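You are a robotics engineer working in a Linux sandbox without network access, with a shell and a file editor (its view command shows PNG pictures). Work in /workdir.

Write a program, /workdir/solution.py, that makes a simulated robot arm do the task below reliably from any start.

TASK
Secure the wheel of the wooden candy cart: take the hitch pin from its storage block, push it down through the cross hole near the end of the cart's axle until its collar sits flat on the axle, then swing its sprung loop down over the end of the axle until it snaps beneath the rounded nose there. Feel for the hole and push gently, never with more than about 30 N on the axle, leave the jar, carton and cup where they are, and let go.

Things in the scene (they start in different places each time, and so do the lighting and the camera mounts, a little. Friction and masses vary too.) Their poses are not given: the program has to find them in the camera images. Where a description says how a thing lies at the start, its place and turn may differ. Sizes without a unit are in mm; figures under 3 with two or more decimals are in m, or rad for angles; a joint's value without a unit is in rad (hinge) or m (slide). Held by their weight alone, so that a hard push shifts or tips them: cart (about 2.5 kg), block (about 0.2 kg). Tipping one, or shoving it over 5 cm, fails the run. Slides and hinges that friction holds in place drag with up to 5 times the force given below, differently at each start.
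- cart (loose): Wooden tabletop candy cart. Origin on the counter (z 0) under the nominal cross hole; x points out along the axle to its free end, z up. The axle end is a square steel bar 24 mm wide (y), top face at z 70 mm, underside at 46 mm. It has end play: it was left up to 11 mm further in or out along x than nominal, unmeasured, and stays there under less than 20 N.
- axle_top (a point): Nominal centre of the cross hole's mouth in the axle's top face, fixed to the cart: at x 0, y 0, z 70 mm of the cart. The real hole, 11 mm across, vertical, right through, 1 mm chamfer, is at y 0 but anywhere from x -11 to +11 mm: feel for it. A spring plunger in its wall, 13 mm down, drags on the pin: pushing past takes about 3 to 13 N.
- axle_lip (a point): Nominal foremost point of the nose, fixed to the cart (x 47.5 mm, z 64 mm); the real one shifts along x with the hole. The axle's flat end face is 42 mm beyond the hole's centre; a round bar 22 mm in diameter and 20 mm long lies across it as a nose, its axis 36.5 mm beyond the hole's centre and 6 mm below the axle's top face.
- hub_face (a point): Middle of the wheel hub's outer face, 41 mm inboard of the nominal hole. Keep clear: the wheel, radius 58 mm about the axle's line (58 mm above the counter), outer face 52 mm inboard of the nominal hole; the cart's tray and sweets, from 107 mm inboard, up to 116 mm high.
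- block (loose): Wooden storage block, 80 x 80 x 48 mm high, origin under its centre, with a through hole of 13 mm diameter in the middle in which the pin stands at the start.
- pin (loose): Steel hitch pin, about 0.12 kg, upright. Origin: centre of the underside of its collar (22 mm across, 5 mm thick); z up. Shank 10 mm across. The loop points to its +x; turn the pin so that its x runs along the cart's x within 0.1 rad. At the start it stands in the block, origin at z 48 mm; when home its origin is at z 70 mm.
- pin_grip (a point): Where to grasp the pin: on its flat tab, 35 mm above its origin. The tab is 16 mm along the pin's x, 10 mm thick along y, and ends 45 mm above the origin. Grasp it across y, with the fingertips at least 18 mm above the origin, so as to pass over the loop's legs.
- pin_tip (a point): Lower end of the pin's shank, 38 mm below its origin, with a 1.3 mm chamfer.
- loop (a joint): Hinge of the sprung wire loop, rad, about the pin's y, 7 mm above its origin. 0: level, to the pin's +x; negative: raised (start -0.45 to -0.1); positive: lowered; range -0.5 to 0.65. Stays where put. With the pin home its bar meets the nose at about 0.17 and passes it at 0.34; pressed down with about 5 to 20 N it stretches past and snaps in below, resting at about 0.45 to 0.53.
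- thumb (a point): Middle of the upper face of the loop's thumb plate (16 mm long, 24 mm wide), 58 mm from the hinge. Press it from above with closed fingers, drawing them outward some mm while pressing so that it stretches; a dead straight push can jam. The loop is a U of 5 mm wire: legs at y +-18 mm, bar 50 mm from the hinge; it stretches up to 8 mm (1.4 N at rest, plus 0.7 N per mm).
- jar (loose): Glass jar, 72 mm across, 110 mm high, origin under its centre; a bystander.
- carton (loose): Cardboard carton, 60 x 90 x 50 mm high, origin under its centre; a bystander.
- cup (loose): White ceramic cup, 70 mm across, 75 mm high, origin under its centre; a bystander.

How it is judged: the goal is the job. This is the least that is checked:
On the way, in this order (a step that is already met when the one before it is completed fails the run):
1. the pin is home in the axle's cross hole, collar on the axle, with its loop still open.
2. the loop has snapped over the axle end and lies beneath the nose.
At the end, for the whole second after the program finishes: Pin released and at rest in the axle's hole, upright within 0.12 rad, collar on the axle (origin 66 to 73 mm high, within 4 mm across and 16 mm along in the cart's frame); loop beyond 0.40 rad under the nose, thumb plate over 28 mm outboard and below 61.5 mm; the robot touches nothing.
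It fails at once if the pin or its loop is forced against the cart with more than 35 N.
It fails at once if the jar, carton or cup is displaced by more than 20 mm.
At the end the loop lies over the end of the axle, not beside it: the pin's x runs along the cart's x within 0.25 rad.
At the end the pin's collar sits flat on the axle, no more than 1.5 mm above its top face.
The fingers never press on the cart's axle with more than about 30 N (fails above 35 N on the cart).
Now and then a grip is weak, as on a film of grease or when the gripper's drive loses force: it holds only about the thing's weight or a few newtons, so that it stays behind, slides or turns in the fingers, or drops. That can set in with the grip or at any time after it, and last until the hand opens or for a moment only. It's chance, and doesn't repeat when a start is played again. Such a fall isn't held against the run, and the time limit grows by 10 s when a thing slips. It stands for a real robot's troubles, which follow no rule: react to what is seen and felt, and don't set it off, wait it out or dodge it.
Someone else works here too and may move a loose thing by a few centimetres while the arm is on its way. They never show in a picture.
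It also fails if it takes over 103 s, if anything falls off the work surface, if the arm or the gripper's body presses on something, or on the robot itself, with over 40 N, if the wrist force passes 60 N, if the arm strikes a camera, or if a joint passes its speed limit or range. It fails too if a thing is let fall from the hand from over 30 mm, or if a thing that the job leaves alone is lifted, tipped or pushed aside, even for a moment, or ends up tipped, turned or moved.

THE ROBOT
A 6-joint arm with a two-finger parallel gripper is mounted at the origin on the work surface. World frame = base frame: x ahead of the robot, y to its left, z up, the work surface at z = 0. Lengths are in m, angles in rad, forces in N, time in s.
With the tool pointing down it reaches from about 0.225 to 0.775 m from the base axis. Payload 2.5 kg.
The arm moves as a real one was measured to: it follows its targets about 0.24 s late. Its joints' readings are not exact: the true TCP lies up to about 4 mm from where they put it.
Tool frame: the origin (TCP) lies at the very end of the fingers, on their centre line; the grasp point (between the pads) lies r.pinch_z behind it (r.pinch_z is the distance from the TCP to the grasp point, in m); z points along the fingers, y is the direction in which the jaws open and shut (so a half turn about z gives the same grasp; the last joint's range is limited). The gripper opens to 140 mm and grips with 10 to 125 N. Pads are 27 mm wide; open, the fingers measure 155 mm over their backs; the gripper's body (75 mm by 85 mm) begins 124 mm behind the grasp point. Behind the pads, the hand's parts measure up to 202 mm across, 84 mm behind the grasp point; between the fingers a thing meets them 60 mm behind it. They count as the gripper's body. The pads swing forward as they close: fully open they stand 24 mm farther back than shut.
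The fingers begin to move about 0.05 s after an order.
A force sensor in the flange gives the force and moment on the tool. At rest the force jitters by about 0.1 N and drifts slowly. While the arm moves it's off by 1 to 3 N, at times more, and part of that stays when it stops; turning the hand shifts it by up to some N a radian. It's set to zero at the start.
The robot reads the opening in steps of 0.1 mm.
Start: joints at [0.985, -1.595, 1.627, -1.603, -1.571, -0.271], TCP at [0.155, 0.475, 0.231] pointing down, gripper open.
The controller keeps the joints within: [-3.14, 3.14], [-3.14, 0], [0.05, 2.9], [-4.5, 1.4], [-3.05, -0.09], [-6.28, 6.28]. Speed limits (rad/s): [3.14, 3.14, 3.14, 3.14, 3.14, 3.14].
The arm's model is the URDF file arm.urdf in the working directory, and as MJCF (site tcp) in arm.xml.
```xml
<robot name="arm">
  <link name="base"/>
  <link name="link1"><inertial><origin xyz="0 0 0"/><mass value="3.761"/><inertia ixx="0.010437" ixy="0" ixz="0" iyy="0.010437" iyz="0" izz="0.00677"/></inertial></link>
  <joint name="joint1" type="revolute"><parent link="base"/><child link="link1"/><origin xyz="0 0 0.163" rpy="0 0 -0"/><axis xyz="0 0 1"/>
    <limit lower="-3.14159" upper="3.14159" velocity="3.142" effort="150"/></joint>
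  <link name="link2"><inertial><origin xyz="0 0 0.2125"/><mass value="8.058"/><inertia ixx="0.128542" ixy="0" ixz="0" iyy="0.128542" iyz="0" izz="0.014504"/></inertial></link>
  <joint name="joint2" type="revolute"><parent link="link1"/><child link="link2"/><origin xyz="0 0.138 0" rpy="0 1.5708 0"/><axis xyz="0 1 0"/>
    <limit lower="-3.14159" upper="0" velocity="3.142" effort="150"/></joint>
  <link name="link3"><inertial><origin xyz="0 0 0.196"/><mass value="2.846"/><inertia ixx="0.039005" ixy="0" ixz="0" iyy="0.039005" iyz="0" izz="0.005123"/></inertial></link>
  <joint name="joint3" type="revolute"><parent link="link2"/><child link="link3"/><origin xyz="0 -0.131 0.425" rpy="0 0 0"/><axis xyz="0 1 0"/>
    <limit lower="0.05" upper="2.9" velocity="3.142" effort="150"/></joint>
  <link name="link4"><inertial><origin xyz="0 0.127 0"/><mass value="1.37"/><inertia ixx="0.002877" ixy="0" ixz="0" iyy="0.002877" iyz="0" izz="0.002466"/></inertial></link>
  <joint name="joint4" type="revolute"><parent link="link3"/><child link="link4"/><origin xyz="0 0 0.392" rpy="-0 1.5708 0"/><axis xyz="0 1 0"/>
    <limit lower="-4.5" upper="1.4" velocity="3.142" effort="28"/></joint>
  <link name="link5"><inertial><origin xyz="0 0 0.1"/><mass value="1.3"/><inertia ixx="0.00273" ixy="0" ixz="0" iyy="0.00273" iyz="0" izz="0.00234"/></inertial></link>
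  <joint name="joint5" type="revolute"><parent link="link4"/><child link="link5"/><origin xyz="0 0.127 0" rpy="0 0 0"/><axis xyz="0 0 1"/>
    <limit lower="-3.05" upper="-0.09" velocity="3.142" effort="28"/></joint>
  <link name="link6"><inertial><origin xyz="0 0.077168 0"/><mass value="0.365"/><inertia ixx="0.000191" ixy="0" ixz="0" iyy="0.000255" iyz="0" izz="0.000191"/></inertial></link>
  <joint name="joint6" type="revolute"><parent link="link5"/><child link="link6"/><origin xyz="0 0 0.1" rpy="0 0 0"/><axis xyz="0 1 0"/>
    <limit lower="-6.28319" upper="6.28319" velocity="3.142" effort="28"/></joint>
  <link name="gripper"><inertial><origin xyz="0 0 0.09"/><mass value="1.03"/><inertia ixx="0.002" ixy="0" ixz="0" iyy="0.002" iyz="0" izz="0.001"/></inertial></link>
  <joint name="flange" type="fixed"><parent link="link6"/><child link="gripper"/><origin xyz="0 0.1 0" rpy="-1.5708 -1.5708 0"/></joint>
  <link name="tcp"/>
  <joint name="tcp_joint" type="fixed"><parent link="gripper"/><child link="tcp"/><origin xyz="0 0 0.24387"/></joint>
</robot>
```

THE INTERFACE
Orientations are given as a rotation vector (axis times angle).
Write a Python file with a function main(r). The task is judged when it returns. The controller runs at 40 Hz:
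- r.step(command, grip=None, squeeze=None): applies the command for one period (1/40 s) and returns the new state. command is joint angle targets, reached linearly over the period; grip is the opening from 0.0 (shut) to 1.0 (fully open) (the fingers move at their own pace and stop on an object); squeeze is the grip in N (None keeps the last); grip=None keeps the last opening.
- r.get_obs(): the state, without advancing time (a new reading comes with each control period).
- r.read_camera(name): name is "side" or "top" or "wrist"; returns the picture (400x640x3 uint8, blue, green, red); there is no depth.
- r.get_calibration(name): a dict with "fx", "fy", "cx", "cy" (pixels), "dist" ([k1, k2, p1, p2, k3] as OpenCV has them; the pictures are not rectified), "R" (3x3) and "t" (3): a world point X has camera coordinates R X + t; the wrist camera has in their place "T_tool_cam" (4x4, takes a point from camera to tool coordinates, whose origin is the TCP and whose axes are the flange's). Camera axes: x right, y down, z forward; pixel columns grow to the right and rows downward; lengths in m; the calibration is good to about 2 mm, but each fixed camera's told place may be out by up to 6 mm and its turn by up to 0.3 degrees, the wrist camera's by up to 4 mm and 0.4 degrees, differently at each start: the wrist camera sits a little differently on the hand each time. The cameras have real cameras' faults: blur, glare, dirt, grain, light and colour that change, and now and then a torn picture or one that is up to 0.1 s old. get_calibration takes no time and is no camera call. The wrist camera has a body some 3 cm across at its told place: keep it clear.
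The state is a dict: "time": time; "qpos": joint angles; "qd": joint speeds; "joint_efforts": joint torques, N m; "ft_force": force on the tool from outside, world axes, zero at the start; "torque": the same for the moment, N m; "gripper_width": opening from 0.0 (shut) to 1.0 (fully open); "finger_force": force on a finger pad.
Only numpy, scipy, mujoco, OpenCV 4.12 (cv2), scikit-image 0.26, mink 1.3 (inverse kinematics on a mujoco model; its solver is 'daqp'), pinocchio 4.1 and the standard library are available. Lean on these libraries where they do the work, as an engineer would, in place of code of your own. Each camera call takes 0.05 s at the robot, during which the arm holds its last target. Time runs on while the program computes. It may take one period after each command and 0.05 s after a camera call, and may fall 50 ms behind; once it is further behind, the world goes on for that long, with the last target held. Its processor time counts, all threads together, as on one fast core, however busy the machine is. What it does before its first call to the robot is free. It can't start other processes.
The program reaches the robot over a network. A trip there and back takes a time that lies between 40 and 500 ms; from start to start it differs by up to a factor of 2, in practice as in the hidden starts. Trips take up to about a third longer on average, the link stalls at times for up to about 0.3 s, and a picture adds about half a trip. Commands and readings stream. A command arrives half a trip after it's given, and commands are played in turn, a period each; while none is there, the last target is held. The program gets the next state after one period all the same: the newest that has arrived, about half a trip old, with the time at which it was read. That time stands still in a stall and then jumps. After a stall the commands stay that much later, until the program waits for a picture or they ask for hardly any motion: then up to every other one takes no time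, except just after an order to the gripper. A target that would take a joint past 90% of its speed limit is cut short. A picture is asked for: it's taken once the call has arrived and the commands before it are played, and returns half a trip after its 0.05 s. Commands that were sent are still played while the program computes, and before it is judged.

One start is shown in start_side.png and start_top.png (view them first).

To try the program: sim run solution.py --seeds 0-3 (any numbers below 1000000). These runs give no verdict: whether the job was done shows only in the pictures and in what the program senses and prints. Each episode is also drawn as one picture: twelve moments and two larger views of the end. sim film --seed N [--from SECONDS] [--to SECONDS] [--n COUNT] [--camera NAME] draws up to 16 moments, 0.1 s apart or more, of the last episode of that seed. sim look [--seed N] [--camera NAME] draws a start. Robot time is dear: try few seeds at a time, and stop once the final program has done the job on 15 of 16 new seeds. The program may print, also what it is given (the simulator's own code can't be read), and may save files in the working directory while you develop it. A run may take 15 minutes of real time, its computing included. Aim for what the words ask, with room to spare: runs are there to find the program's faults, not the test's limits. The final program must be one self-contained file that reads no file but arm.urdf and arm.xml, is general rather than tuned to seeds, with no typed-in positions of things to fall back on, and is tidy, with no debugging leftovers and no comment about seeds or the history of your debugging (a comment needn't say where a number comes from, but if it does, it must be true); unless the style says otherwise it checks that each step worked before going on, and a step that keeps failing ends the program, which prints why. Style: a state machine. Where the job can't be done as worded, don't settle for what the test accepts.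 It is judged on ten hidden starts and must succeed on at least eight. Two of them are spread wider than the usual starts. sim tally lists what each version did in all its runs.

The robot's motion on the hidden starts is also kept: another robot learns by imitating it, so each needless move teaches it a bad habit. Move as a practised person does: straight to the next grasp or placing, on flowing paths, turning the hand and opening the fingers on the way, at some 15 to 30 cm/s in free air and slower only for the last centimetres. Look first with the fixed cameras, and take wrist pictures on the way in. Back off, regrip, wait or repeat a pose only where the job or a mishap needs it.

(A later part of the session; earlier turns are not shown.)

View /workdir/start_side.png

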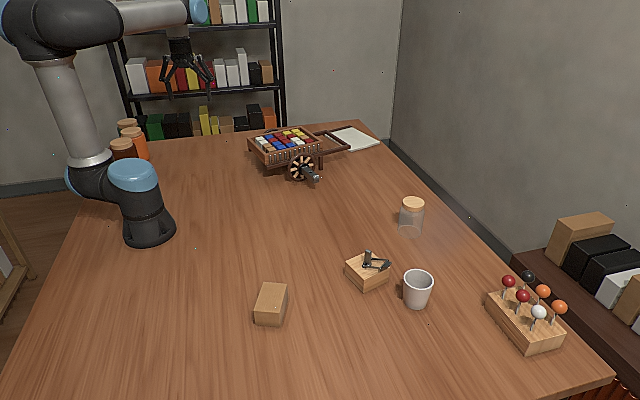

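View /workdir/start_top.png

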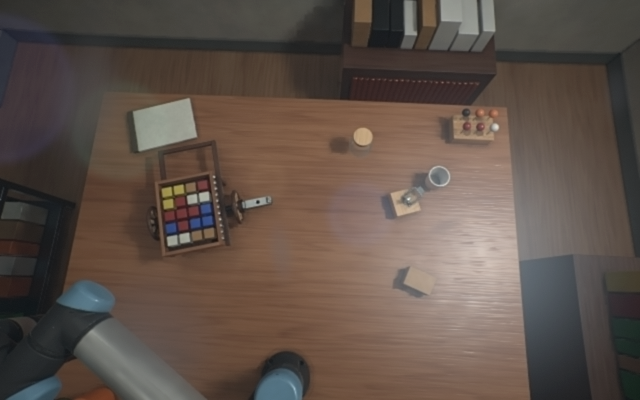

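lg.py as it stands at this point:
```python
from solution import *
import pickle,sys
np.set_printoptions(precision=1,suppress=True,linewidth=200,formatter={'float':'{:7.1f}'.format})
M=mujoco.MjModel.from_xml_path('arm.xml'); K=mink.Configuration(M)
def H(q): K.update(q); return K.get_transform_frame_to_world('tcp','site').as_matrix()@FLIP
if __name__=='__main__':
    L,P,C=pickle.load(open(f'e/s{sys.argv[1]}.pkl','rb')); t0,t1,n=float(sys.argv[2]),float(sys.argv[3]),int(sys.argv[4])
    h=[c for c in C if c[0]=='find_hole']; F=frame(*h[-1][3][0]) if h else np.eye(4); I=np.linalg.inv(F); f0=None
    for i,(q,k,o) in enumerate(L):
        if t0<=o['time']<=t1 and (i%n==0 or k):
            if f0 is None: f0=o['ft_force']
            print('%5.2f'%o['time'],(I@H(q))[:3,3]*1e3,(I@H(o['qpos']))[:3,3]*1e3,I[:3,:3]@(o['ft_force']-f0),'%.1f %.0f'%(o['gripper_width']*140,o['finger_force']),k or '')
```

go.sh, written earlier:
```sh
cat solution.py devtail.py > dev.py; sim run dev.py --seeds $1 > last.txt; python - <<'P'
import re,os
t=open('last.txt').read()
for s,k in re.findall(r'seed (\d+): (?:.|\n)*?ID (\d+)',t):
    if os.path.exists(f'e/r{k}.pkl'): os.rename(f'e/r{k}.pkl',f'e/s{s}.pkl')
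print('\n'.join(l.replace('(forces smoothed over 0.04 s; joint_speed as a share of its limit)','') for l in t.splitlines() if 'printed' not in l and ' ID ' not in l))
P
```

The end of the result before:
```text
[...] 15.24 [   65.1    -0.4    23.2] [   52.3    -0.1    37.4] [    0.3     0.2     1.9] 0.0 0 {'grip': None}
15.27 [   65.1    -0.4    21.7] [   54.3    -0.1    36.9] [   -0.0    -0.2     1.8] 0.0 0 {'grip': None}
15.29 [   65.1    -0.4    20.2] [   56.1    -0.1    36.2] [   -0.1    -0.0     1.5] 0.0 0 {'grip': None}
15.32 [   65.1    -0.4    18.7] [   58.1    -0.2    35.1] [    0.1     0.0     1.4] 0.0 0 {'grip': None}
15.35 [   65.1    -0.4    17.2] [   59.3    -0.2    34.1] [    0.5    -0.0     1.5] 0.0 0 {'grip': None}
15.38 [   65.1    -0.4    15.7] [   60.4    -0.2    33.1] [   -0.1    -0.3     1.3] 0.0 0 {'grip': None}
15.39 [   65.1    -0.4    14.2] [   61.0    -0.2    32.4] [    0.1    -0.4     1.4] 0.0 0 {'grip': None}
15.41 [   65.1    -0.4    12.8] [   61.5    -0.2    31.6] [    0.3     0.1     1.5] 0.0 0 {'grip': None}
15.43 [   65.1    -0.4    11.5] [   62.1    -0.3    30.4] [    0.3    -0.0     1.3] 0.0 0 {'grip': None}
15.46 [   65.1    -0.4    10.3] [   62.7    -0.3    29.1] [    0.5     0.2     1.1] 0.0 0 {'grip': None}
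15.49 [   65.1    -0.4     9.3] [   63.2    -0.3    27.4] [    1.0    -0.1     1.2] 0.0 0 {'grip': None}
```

```bash
cd /workdir && sim run solution.py --seeds 125,154,160,118 | sed 's/(forces smoothed.*limit)//'
```

```text
seed 125: ran (19.97 s, 0.25 s of it while the program computed)
  peaks : {'wrist_N': 18.38, 'joint_speed': 0.55}
  printed:
      0.1 s  survey: cart match 0.78, pin match 0.63
      3.8 s  seen: 76% of the fingers
      3.8 s  seen: 72% of the pin, loop at -0.30
      5.1 s  fingers closed to 7.3 mm
      7.5 s  seen: 93% of the pin, 100% of the rim, 88% of the bar
      8.9 s  seen: 79% of the pin, 100% of the rim, 100% of the bar
     13.1 s  seated: drag 3 N, then 10 N at +0.7 mm
     16.9 s  pressed with up to 3 N
     18.6 s  seen: 81% of the loop, at 0.48 rad
    done: the pin is home and its loop is shut
seed 154: ran (22.63 s, 0.24 s of it while the program computed)
  peaks : {'wrist_N': 23.27, 'joint_speed': 0.42}
  printed:
      0.2 s  survey: cart match 0.72, pin match 0.51
      4.5 s  seen: 81% of the fingers
      4.5 s  seen: 82% of the pin, loop at -0.39
      5.9 s  fingers closed to 7.3 mm
      9.2 s  seen: 76% of the pin, 94% of the rim, 88% of the bar
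     10.9 s  seen: 55% of the pin, 100% of the rim, 100% of the bar
     15.6 s  seated: drag 7 N, then 14 N at +1.8 mm
     19.6 s  pressed with up to 2 N
     21.3 s  seen: 85% of the loop, at 0.48 rad
    done: the pin is home and its loop is shut
seed 160: ran (25.43 s, 0.24 s of it while the program computed)
  peaks : {'wrist_N': 22.57, 'joint_speed': 0.32}; upsets: ['cart was moved 26 mm at 9.8 s']
  printed:
      0.2 s  survey: cart match 0.66, pin match 0.60
      4.7 s  seen: 49% of the fingers
      4.7 s  seen: 69% of the pin, loop at -0.24
      6.2 s  fingers closed to 7.3 mm
      9.1 s  seen: 79% of the pin, 100% of the rim, 88% of the bar
     10.6 s  seen: 72% of the pin, 56% of the rim, 7% of the bar
     12.1 s  seen: 81% of the pin, 100% of the rim, 88% of the bar
     13.7 s  seen: 78% of the pin, 100% of the rim, 100% of the bar
     18.5 s  seated: drag 5 N, then 14 N at -0.2 mm
     22.4 s  pressed with up to 2 N
     24.1 s  seen: 81% of the loop, at 0.48 rad
    done: the pin is home and its loop is shut
seed 118: ran (22.88 s, 0.24 s of it while the program computed)
  peaks : {'wrist_N': 21.64, 'joint_speed': 0.31}; upsets: ['cart was moved 15 mm at 8.7 s']
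  printed:
      0.2 s  survey: cart match 0.76, pin match 0.60
      4.7 s  seen: 90% of the fingers
      4.7 s  seen: 79% of the pin, loop at -0.36
      6.0 s  fingers closed to 7.3 mm
      9.7 s  seen: 86% of the pin, 100% of the rim, 88% of the bar
     11.2 s  seen: 84% of the pin, 100% of the rim, 100% of the bar
     15.9 s  seated: drag 4 N, then 11 N at +0.0 mm
     19.8 s  pressed with up to 2 N
     21.5 s  seen: 85% of the loop, at 0.51 rad
    done: the pin is home and its loop is shut
seed 118 drawn, picture: /workdir/pics/film_71_118.png
seed 125 drawn, picture: /workdir/pics/film_71_125.png
seed 154 drawn, picture: /workdir/pics/film_71_154.png
seed 160 drawn, picture: /workdir/pics/film_71_160.png
4 run
```

```bash
cd /workdir && cat > mont.py <<'E'
import sys,glob,cv2,numpy as np,os
t=[]
for s in sys.argv[1:]:
    f=max(glob.glob(f'pics/film_*_{s}.png'),key=os.path.getmtime); im=cv2.imread(f)
    a=cv2.resize(im[780:1050,200:450],None,fx=1.5,fy=1.5); cv2.putText(a,s,(5,25),0,.8,(0,255,255),2); t.append(a)
while len(t)%4: t.append(t[0]*0)
cv2.imwrite('m.png',np.vstack([np.hstack(t[i:i+4]) for i in range(0,len(t),4)]))
E
python mont.py 200 201 202 203 125 154 160 118
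```

View /workdir/m.png

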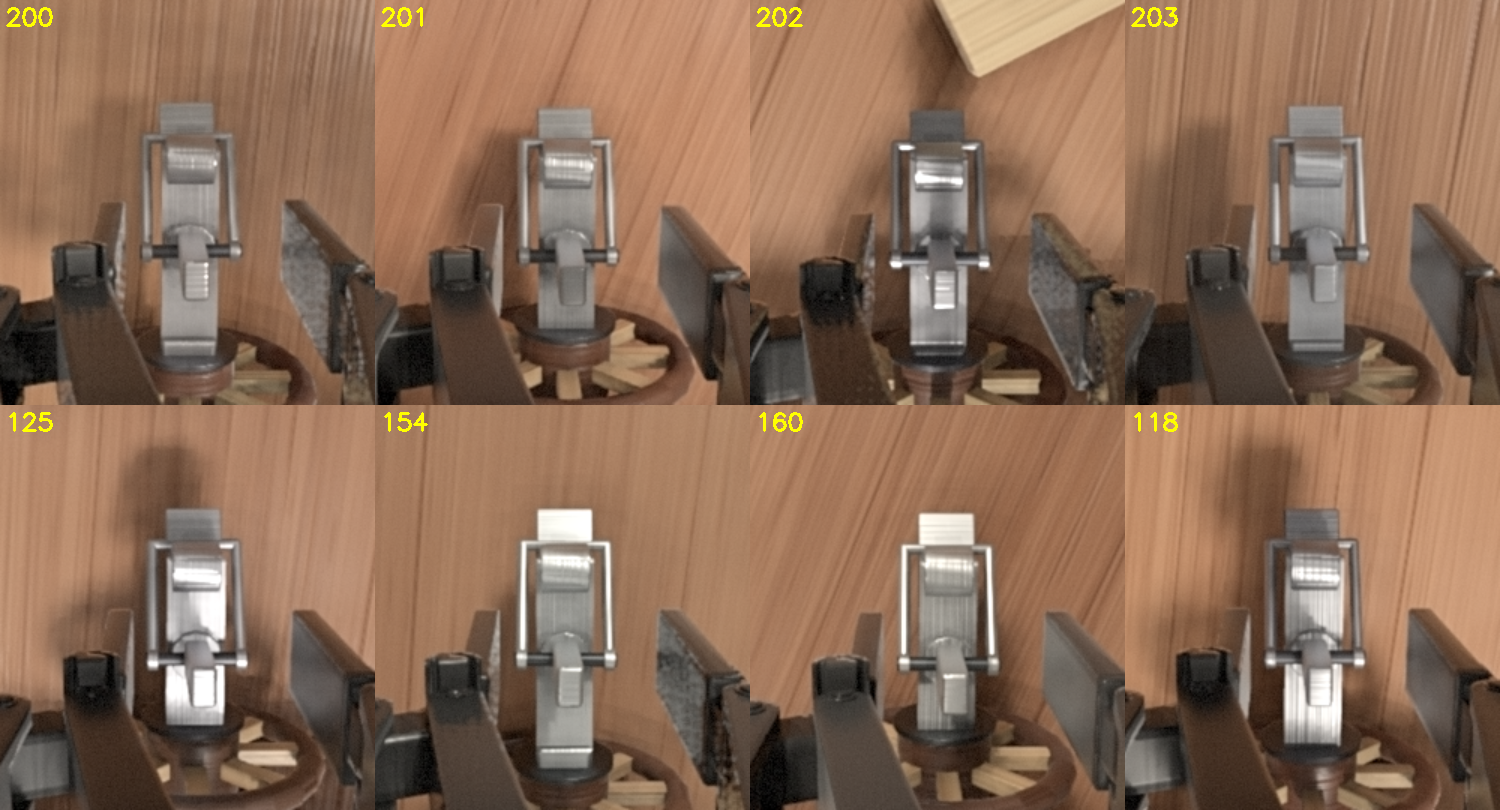

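```bash
cd /workdir && sim run solution.py --seeds 204-207 | sed 's/(forces smoothed.*limit)//'
```

```text
seed 204: ran (22.02 s, 0.23 s of it while the program computed)
  peaks : {'wrist_N': 22.06, 'joint_speed': 0.29}
  printed:
      0.2 s  survey: cart match 0.70, pin match 0.62
      4.6 s  seen: 80% of the fingers
      4.6 s  seen: 82% of the pin, loop at -0.12
      6.0 s  fingers closed to 7.3 mm
      8.7 s  seen: 71% of the pin, 100% of the rim, 88% of the bar
     10.1 s  seen: 72% of the pin, 89% of the rim, 94% of the bar
     15.3 s  seated: drag 5 N, then 13 N at +0.0 mm
     19.0 s  pressed with up to 2 N
     20.7 s  seen: 81% of the loop, at 0.51 rad
    done: the pin is home and its loop is shut
seed 205: ran (22.17 s, 0.23 s of it while the program computed)
  peaks : {'wrist_N': 25.67, 'joint_speed': 0.3}; upsets: ['cart was moved 21 mm at 8.3 s']
  printed:
      0.2 s  survey: cart match 0.70, pin match 0.65
      4.7 s  seen: 78% of the fingers
      4.7 s  seen: 81% of the pin, loop at -0.33
      6.1 s  fingers closed to 7.3 mm
      9.1 s  seen: 78% of the pin, 75% of the rim, 82% of the bar
     10.5 s  seen: 88% of the pin, 100% of the rim, 94% of the bar
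     15.0 s  seated: drag 6 N, then 13 N at +0.5 mm
     19.1 s  pressed with up to 2 N
     20.8 s  seen: 83% of the loop, at 0.53 rad
    done: the pin is home and its loop is shut
seed 206: ran (24.3 s, 0.23 s of it while the program computed)
  peaks : {'wrist_N': 19.5, 'joint_speed': 0.41}; upsets: ['cart was moved 22 mm at 9.3 s']
  printed:
      0.2 s  survey: cart match 0.75, pin match 0.58
      4.7 s  seen: 80% of the fingers
      4.7 s  seen: 75% of the pin, loop at -0.33
      6.1 s  fingers closed to 7.3 mm
      8.6 s  seen: 88% of the pin, 94% of the rim, 88% of the bar
     10.0 s  seen: 84% of the pin, 0% of the rim, 50% of the bar
     11.5 s  seen: 84% of the pin, 100% of the rim, 88% of the bar
     12.9 s  seen: 81% of the pin, 86% of the rim, 100% of the bar
     17.3 s  seated: drag 5 N, then 13 N at +0.1 mm
     21.2 s  pressed with up to 3 N
     22.9 s  seen: 89% of the loop, at 0.52 rad
    done: the pin is home and its loop is shut
seed 207: ran (21.8 s, 0.22 s of it while the program computed)
  peaks : {'wrist_N': 19.94, 'joint_speed': 0.28}
  printed:
      0.2 s  survey: cart match 0.68, pin match 0.59
      4.3 s  seen: 73% of the fingers
      4.3 s  seen: 74% of the pin, loop at -0.31
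      5.7 s  fingers closed to 7.3 mm
      8.4 s  seen: 72% of the pin, 100% of the rim, 85% of the bar
      9.9 s  seen: 78% of the pin, 100% of the rim, 88% of the bar
     14.7 s  seated: drag 3 N, then 12 N at +0.3 mm
     18.7 s  pressed with up to 2 N
     20.4 s  seen: 87% of the loop, at 0.52 rad
    done: the pin is home and its loop is shut
seed 204 drawn, picture: /workdir/pics/film_75_204.png
seed 205 drawn, picture: /workdir/pics/film_75_205.png
seed 206 drawn, picture: /workdir/pics/film_75_206.png
seed 207 drawn, picture: /workdir/pics/film_75_207.png
4 run
```

```bash
cd /workdir && sim run solution.py --seeds 208-211 | sed 's/(forces smoothed.*limit)//'; python mont.py 204 205 206 207 208 209 210 211; sim tally | tail -4
```

View /workdir/m.png

```text
seed 208: ran (20.59 s, 0.22 s of it while the program computed)
  peaks : {'wrist_N': 21.23, 'joint_speed': 0.5}
  printed:
      0.2 s  survey: cart match 0.73, pin match 0.57
      4.4 s  seen: 76% of the fingers
      4.4 s  seen: 85% of the pin, loop at -0.14
      5.7 s  fingers closed to 7.3 mm
      8.2 s  seen: 66% of the pin, 100% of the rim, 82% of the bar
      9.7 s  seen: 66% of the pin, 100% of the rim, 79% of the bar
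     13.7 s  seated: drag 5 N, then 14 N at +5.4 mm
     17.5 s  pressed with up to 2 N
     19.2 s  seen: 83% of the loop, at 0.52 rad
    done: the pin is home and its loop is shut
seed 209: ran (20.82 s, 0.24 s of it while the program computed)
  peaks : {'wrist_N': 22.42, 'joint_speed': 0.53}
  printed:
      0.1 s  survey: cart match 0.65, pin match 0.47
      4.2 s  seen: 76% of the fingers
      4.2 s  seen: 84% of the pin, loop at -0.22
      5.5 s  fingers closed to 7.3 mm
      8.1 s  seen: 79% of the pin, 100% of the rim, 88% of the bar
      9.5 s  seen: 84% of the pin, 100% of the rim, 94% of the bar
     14.0 s  seated: drag 5 N, then 13 N at +0.3 mm
     17.9 s  pressed with up to 2 N
     19.5 s  seen: 83% of the loop, at 0.51 rad
    done: the pin is home and its loop is shut
seed 210: ran (24.97 s, 0.23 s of it while the program computed)
  peaks : {'wrist_N': 22.89, 'joint_speed': 0.27}; upsets: ['cart was moved 23 mm at 8.7 s']
  printed:
      0.2 s  survey: cart match 0.67, pin match 0.50
      5.1 s  seen: 71% of the fingers
      5.1 s  seen: 82% of the pin, loop at -0.21
      6.6 s  fingers closed to 7.3 mm
      9.5 s  seen: 88% of the pin, 56% of the rim, 87% of the bar
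     10.7 s  seen: 78% of the pin, 88% of the rim, 88% of the bar
     12.2 s  seen: 81% of the pin, 75% of the rim, 91% of the bar
     17.7 s  seated: drag 4 N, then 12 N at -0.3 mm
     21.7 s  pressed with up to 2 N
     23.6 s  seen: 80% of the loop, at 0.53 rad
    done: the pin is home and its loop is shut
seed 211: ran (21.65 s, 0.23 s of it while the program computed)
  peaks : {'wrist_N': 18.82, 'joint_speed': 0.24}
  printed:
      0.1 s  survey: cart match 0.83, pin match 0.61
      4.7 s  seen: 88% of the fingers
      4.7 s  seen: 90% of the pin, loop at -0.33
      6.0 s  fingers closed to 7.3 mm
      8.8 s  seen: 90% of the pin, 100% of the rim, 88% of the bar
     10.2 s  seen: 81% of the pin, 100% of the rim, 100% of the bar
     14.8 s  seated: drag 3 N, then 11 N at +0.2 mm
     18.6 s  pressed with up to 2 N
     20.3 s  seen: 89% of the loop, at 0.51 rad
    done: the pin is home and its loop is shut
seed 208 drawn, picture: /workdir/pics/film_79_208.png
seed 209 drawn, picture: /workdir/pics/film_79_209.png
seed 210 drawn, picture: /workdir/pics/film_79_210.png
seed 211 drawn, picture: /workdir/pics/film_79_211.png
4 run
version 16, dev.py: 1 runs, on seeds 15; peak wrist force 23 N, highest fall 3 mm, largest shift of a thing to be left alone 0 mm
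version 17, dev.py: 1 runs, on seeds 7; peak wrist force 21 N, highest fall 102 mm, largest shift of a thing to be left alone 0 mm
version 18, solution.py as it stands: 16 runs, on seeds 118,125,154,160,200-211; peak wrist force 29 N, highest fall 0 mm, largest shift of a thing to be left alone 0 mm
version 19, dev.py: 1 runs, on seeds 202; peak wrist force 19 N, highest fall 0 mm, largest shift of a thing to be left alone 0 mm
```

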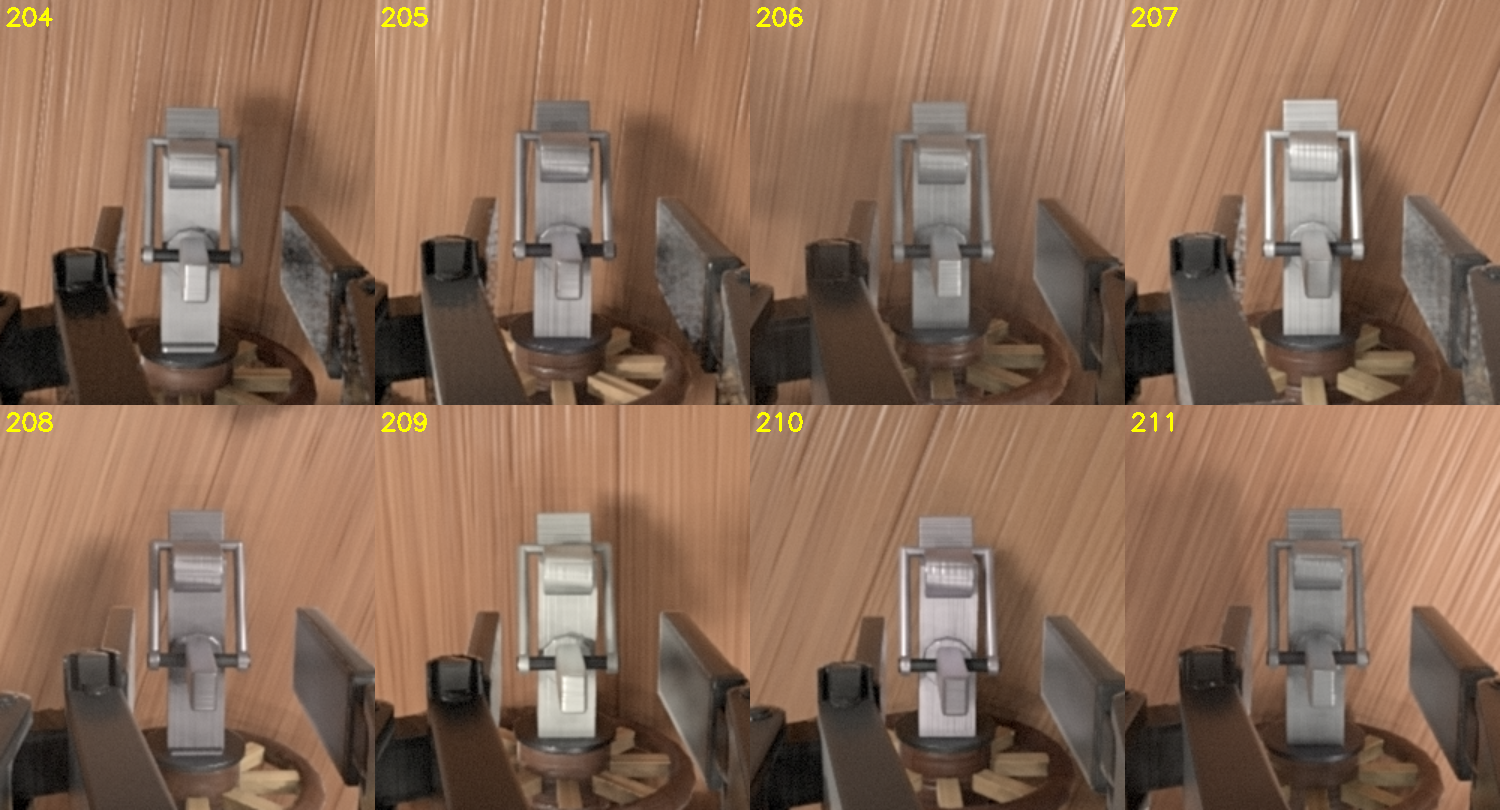

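```bash
cd /workdir && sim film --seed 208 --from 5.6 --to 15 --n 16 --camera wrist; sim film --help | head -20
```

```text
picture: /workdir/pics/part_4_208.png
usage: sim film [-h] [--seed SEED] [--from START] [--to STOP] [--n N]
                [--camera CAMERA]

options:
  -h, --help       show this help message and exit
  --seed SEED
  --from START
  --to STOP
  --n N
  --camera CAMERA
```

View /workdir/pics/part_4_208.png

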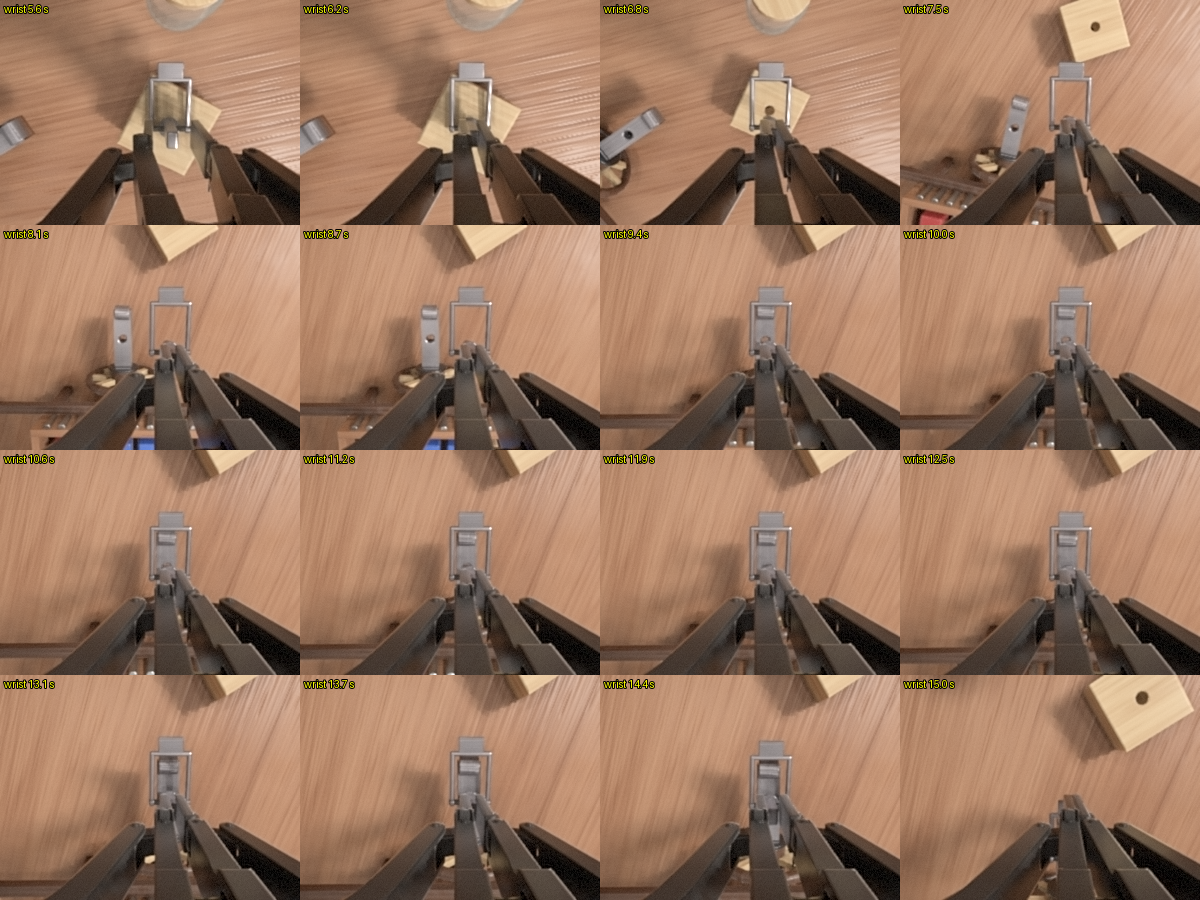

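```bash
cd /workdir && for t in 6.0 9.7 13.7 14.3 20.4; do f=$(sim film --seed 208 --from $t --to $t --n 1 --camera wrist | sed 's/picture: //'); cp $f w208_$t.png; done; f=$(sim film --seed 208 --from 20.4 --to 20.4 --n 1 --camera side | sed 's/picture: //'); cp $f s208.png; python -c "
import cv2;print(cv2.imread('w208_6.0.png').shape)"; bash go.sh 208 && python lg.py 208 5.5 6.3 3 && python lg.py 208 11 14.4 2
```

```text
(450, 1200, 3)
seed 208: ran (21.37 s, 0.23 s of it while the program computed)
  peaks : {'wrist_N': 19.7, 'joint_speed': 0.5}
      0.2 s  survey: cart match 0.73, pin match 0.57
      4.4 s  seen: 78% of the fingers
      4.4 s  seen: 82% of the pin, loop at -0.15
      5.7 s  fingers closed to 7.3 mm
      8.1 s  seen: 93% of the pin, 100% of the rim, 88% of the bar
      9.6 s  seen: 86% of the pin, 100% of the rim, 100% of the bar
     14.5 s  seated: drag 4 N, then 11 N at +0.1 mm
     18.3 s  pressed with up to 2 N
     20.0 s  seen: 89% of the loop, at 0.51 rad
    done: the pin is home and its loop is shut
seed 208 drawn, picture: /workdir/pics/film_80_208.png
1 run
 5.55 [  165.7   -74.3     2.0] [  165.8   -74.3     3.1] [    0.0     0.0     0.0] 46.7 0 
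 5.61 [  165.7   -74.3     2.0] [  165.7   -74.3     2.7] [    0.1     0.0     0.3] 32.9 0 
 5.71 [  165.7   -74.3     2.0] [  165.7   -74.2     2.3] [   -5.4     2.3    10.1] 8.3 29 
 5.78 [  165.7   -74.3     2.1] [  165.7   -74.1     2.5] [   -1.6    -0.2     4.3] 7.3 50 
 5.85 [  165.7   -74.3     3.1] [  165.7   -74.1     2.4] [   -2.0    -0.4     5.0] 7.3 50 
 5.92 [  165.7   -74.3     6.7] [  165.7   -74.1     2.4] [   -1.8    -0.7     5.1] 7.3 50 
 6.00 [  165.7   -74.3    13.9] [  165.7   -74.1     2.4] [   -1.8    -0.6     4.9] 7.3 50 
 6.08 [  165.7   -74.3    24.2] [  165.7   -74.1     2.5] [   -0.7     0.2     0.4] 7.3 50 
 6.16 [  165.7   -74.3    36.0] [  165.6   -74.4     3.4] [   -0.0     0.0    -2.2] 7.3 50 
 6.22 [  165.6   -74.2    48.1] [  165.6   -74.4     5.9] [    0.3     0.3    -2.0] 7.3 50 
 6.29 [  164.6   -74.1    60.8] [  165.6   -74.4    10.3] [   -0.2     0.7    -2.0] 7.3 50 
11.00 [    0.2     0.2    60.9] [    0.1     0.1    63.2] [    0.0     0.0     0.0] 7.3 50 
11.03 [    0.2     0.2    60.7] [    0.1     0.1    63.1] [   -0.2    -0.1     0.1] 7.3 50 
11.07 [    0.2     0.2    60.6] [    0.1     0.1    63.0] [    0.0    -0.2     0.1] 7.3 50 
11.07 [    0.2     0.2    60.5] [    0.1     0.1    63.0] [    0.0    -0.2     0.1] 7.3 50 
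11.07 [    0.2     0.2    60.4] [    0.1     0.1    63.0] [    0.0    -0.2     0.1] 7.3 50 
11.07 [    0.2     0.2    60.4] [    0.1     0.1    63.0] [    0.0    -0.2     0.1] 7.3 50 
11.30 [    0.2     0.2    60.4] [    0.1     0.1    61.6] [   -0.1    -0.3     0.2] 7.3 50 
11.35 [    0.2     0.2    60.0] [    0.1     0.1    61.4] [   -0.0    -0.4    -0.3] 7.3 50 
11.39 [    0.2     0.2    59.3] [    0.1     0.1    61.2] [    0.0    -0.2    -0.3] 7.3 50 
11.45 [    0.2     0.2    58.9] [    0.1     0.1    61.0] [   -0.0    -0.3     0.0] 7.3 50 
11.49 [    0.2     0.2    58.6] [    0.1     0.1    60.9] [    0.1    -0.3    -0.1] 7.3 50 
11.56 [    0.2     0.2    58.4] [    0.1     0.1    60.7] [   -0.3    -0.3    -0.0] 7.3 50 
11.60 [    0.2     0.2    58.2] [    0.1     0.1    60.5] [   -0.1    -0.2    -0.2] 7.3 50 
11.64 [    0.2     0.2    58.1] [    0.1     0.1    60.4] [   -0.2    -0.3     0.1] 7.3 50 
11.70 [    0.2     0.2    57.8] [    0.1     0.1    60.1] [    0.0    -0.3     0.2] 7.3 50 
11.75 [    0.2     0.2    57.2] [    0.1     0.1    59.8] [   -0.3    -0.5     0.2] 7.3 50 
11.78 [    0.2     0.2    56.4] [    0.1     0.1    59.6] [   -0.1    -0.3     0.0] 7.3 50 
11.82 [    0.2     0.2    55.2] [    0.1     0.1    59.3] [    0.2    -0.4     0.0] 7.3 50 
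11.90 [    0.2     0.2    53.8] [    0.1     0.1    58.9] [    0.3    -0.4    -0.2] 7.3 50 
11.96 [    0.2     0.2    52.4] [    0.1     0.1    58.5] [    0.2    -0.2    -0.1] 7.3 50 
11.99 [    0.2     0.2    51.0] [    0.1     0.1    58.4] [   -0.0    -0.4    -0.2] 7.3 50 
12.05 [    0.2     0.2    49.6] [    0.1     0.1    58.1] [    0.2    -0.3    -0.2] 7.3 50 
12.10 [    0.2     0.2    48.2] [    0.1     0.1    57.7] [    0.1    -0.5    -0.0] 7.3 50 
12.14 [    0.2     0.2    46.8] [    0.2     0.1    57.2] [    0.2    -0.3     0.0] 7.3 50 
12.20 [    0.2     0.2    45.4] [    0.2     0.1    56.3] [    0.3    -0.3    -0.0] 7.3 50 
12.26 [    0.2     0.2    44.0] [    0.2     0.1    55.2] [    0.4    -0.3    -0.1] 7.3 50 
12.31 [    0.2     0.2    42.6] [    0.2     0.1    54.0] [    0.4    -0.2    -0.1] 7.3 50 
12.35 [    0.2     0.2    41.2] [    0.1     0.1    53.0] [    0.4    -0.5    -0.1] 7.3 50 
12.40 [    0.2     0.2    39.8] [    0.1     0.1    51.8] [    0.0    -0.3    -0.2] 7.3 50 
12.43 [    0.2     0.2    38.4] [    0.2     0.1    51.0] [    0.5    -0.6     1.7] 7.3 50 
12.50 [    0.2     0.2    37.0] [    0.3     0.2    49.4] [    0.3    -0.8     3.4] 7.3 50 
12.56 [    0.2     0.2    35.6] [    0.3     0.2    47.9] [    0.7    -1.1     3.0] 7.3 50 
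12.60 [    0.2     0.2    34.2] [    0.3     0.2    46.7] [    0.1    -0.9     3.4] 7.3 50 
12.65 [    0.2     0.2    32.8] [    0.3     0.2    45.3] [    0.2    -1.0     3.6] 7.3 50 
12.69 [    0.2     0.2    31.4] [    0.3     0.2    44.2] [    0.0    -1.1     3.8] 7.3 50 
12.75 [    0.2     0.2    30.0] [    0.3     0.2    42.6] [    0.3    -1.1     3.6] 7.3 50 
12.80 [    0.2     0.2    29.3] [    0.3     0.2    41.2] [    0.4    -1.3     3.6] 7.3 50 
12.85 [    0.2     0.2    28.9] [    0.3     0.2    39.8] [    0.2    -1.1     3.7] 7.3 50 
12.90 [    0.2     0.2    28.7] [    0.3     0.2    38.4] [    0.2    -1.4     3.5] 7.3 50 
12.96 [    0.2     0.2    28.6] [    0.3     0.2    36.8] [    0.4    -1.4     3.6] 7.3 50 
13.00 [    0.2     0.2    28.5] [    0.3     0.2    35.6] [    0.0    -1.3     3.4] 7.3 50 
13.04 [    0.2     0.2    28.5] [    0.3     0.2    34.4] [    0.2    -1.2     3.3] 7.3 50 
13.06 [    0.2     0.2    28.5] [    0.3     0.2    34.0] [    0.2    -1.4     3.8] 7.3 50 
13.15 [    0.2     0.2    28.5] [    0.3     0.2    31.8] [    0.2    -1.4     3.1] 7.3 50 
13.20 [    0.2     0.2    28.5] [    0.3     0.1    30.9] [   -0.0    -1.0     3.5] 7.3 50 
13.26 [    0.2     0.2    28.3] [    0.3     0.1    30.1] [    0.3    -0.8     3.0] 7.3 50 
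13.28 [    0.2     0.2    27.9] [    0.3     0.1    29.9] [    0.4    -1.1     3.1] 7.3 50 
13.35 [    0.2     0.2    27.6] [    0.3     0.2    29.4] [    0.4    -1.0     2.8] 7.3 50 
13.39 [    0.2     0.2    27.2] [    0.3     0.2    29.2] [    0.3    -0.9     2.8] 7.3 50 
13.43 [    0.2     0.2    26.9] [    0.3     0.2    29.0] [    0.2    -1.1     3.3] 7.3 50 
13.50 [    0.2     0.2    26.7] [    0.3     0.2    28.8] [    0.3    -0.9     3.1] 7.3 50 
13.55 [    0.2     0.2    26.5] [    0.3     0.2    28.6] [    0.3    -1.2     3.0] 7.3 50 
13.60 [    0.2     0.2    26.3] [    0.3     0.2    28.4] [    0.1    -1.2     3.0] 7.3 50 
13.64 [    0.2     0.2    26.0] [    0.3     0.2    28.2] [    0.3    -1.0     3.2] 7.3 50 
13.69 [    0.2     0.2    25.8] [    0.3     0.2    27.9] [    0.5    -1.1     3.5] 7.3 50 
13.75 [    0.2     0.2    25.5] [    0.3     0.2    27.5] [    0.2    -1.0     3.3] 7.3 50 
13.81 [    0.2     0.2    25.2] [    0.3     0.2    27.2] [    0.0    -1.2     3.6] 7.3 50 
13.83 [    0.2     0.2    24.9] [    0.3     0.2    27.1] [    0.0    -0.9     2.9] 7.3 50 
13.89 [    0.2     0.2    24.7] [    0.3     0.2    26.8] [    0.3    -0.9     2.8] 7.3 50 
13.95 [    0.2     0.2    24.5] [    0.3     0.2    26.5] [    0.3    -1.1     2.8] 7.3 50 
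14.01 [    0.2     0.2    24.2] [    0.3     0.2    26.3] [    0.2    -0.9     2.6] 7.3 50 
14.04 [    0.2     0.2    23.9] [    0.3     0.2    26.1] [    0.2    -0.9     3.4] 7.3 50 
14.10 [    0.2     0.2    23.7] [    0.3     0.2    25.8] [    0.1    -0.8     3.5] 7.3 50 
14.16 [    0.2     0.2    23.5] [    0.3     0.2    25.5] [    0.1    -1.0     3.2] 7.3 50 
14.21 [    0.2     0.2    23.2] [    0.3     0.2    25.2] [    0.4    -0.8     3.4] 7.3 50 
14.23 [    0.2     0.2    22.9] [    0.3     0.2    25.1] [    0.2    -1.0     3.7] 7.3 50 
14.30 [    0.2     0.2    22.7] [    0.3     0.2    24.8] [    0.2    -0.9     3.0] 7.3 50 
14.35 [    0.2     0.2    22.4] [    0.3     0.2    24.5] [    0.3    -0.8     3.6] 7.3 50 
14.40 [    0.2     0.2    22.2] [    0.3     0.2    24.3] [   -0.2    -1.4     5.6] 7.3 50
```

```bash
cd /workdir && for t in 6.0 9.7 21.2; do f=$(sim film --seed 208 --from $t --to $t --n 1 --camera wrist | sed 's/picture: //'); cp $f r208_$t.png; done; python - <<'E'
import cv2,numpy as np
def c(f,l):
    a=cv2.resize(cv2.imread(f)[100:300,270:410],None,fx=3,fy=3,interpolation=cv2.INTER_CUBIC)
    for y in range(0,600,60): cv2.line(a,(0,y),(30,y),(0,255,0),1); cv2.line(a,(390,y),(420,y),(0,255,0),1)
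    cv2.putText(a,l,(35,25),0,.7,(0,255,255),2); return a
cv2.imwrite('m.png',np.vstack([np.hstack([c('w208_6.0.png','first 6.0'),c('w208_9.7.png','first 9.7'),c('w208_20.4.png','first end')]),np.hstack([c('r208_6.0.png','replay 6.0'),c('r208_9.7.png','replay 9.7'),c('r208_21.2.png','replay end')])]))
E
```

View /workdir/m.png

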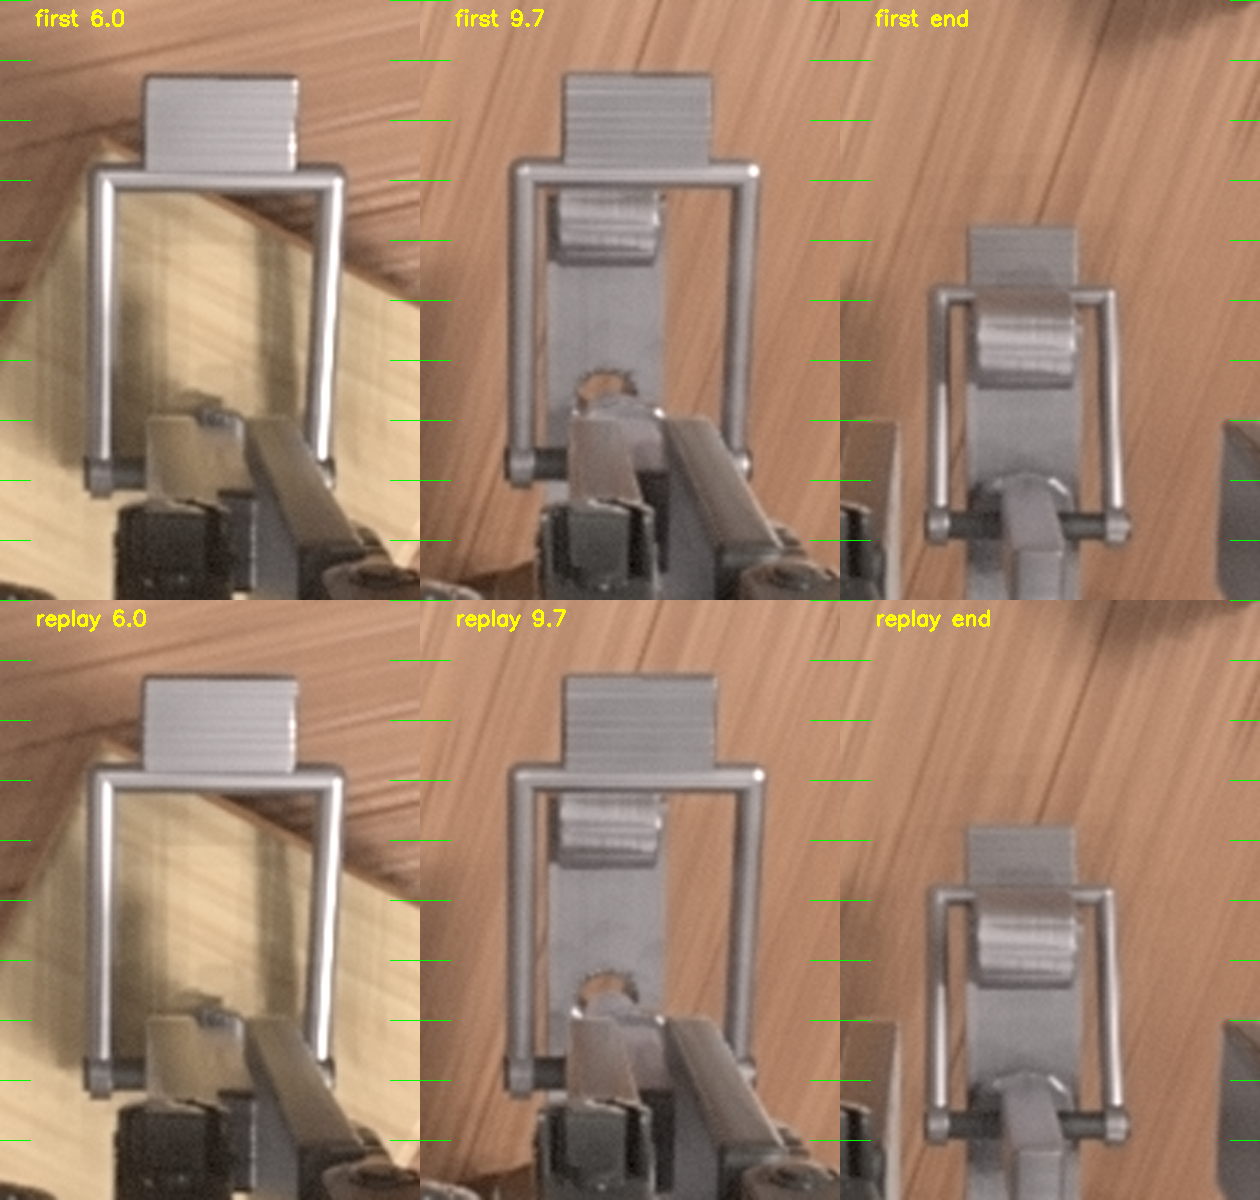

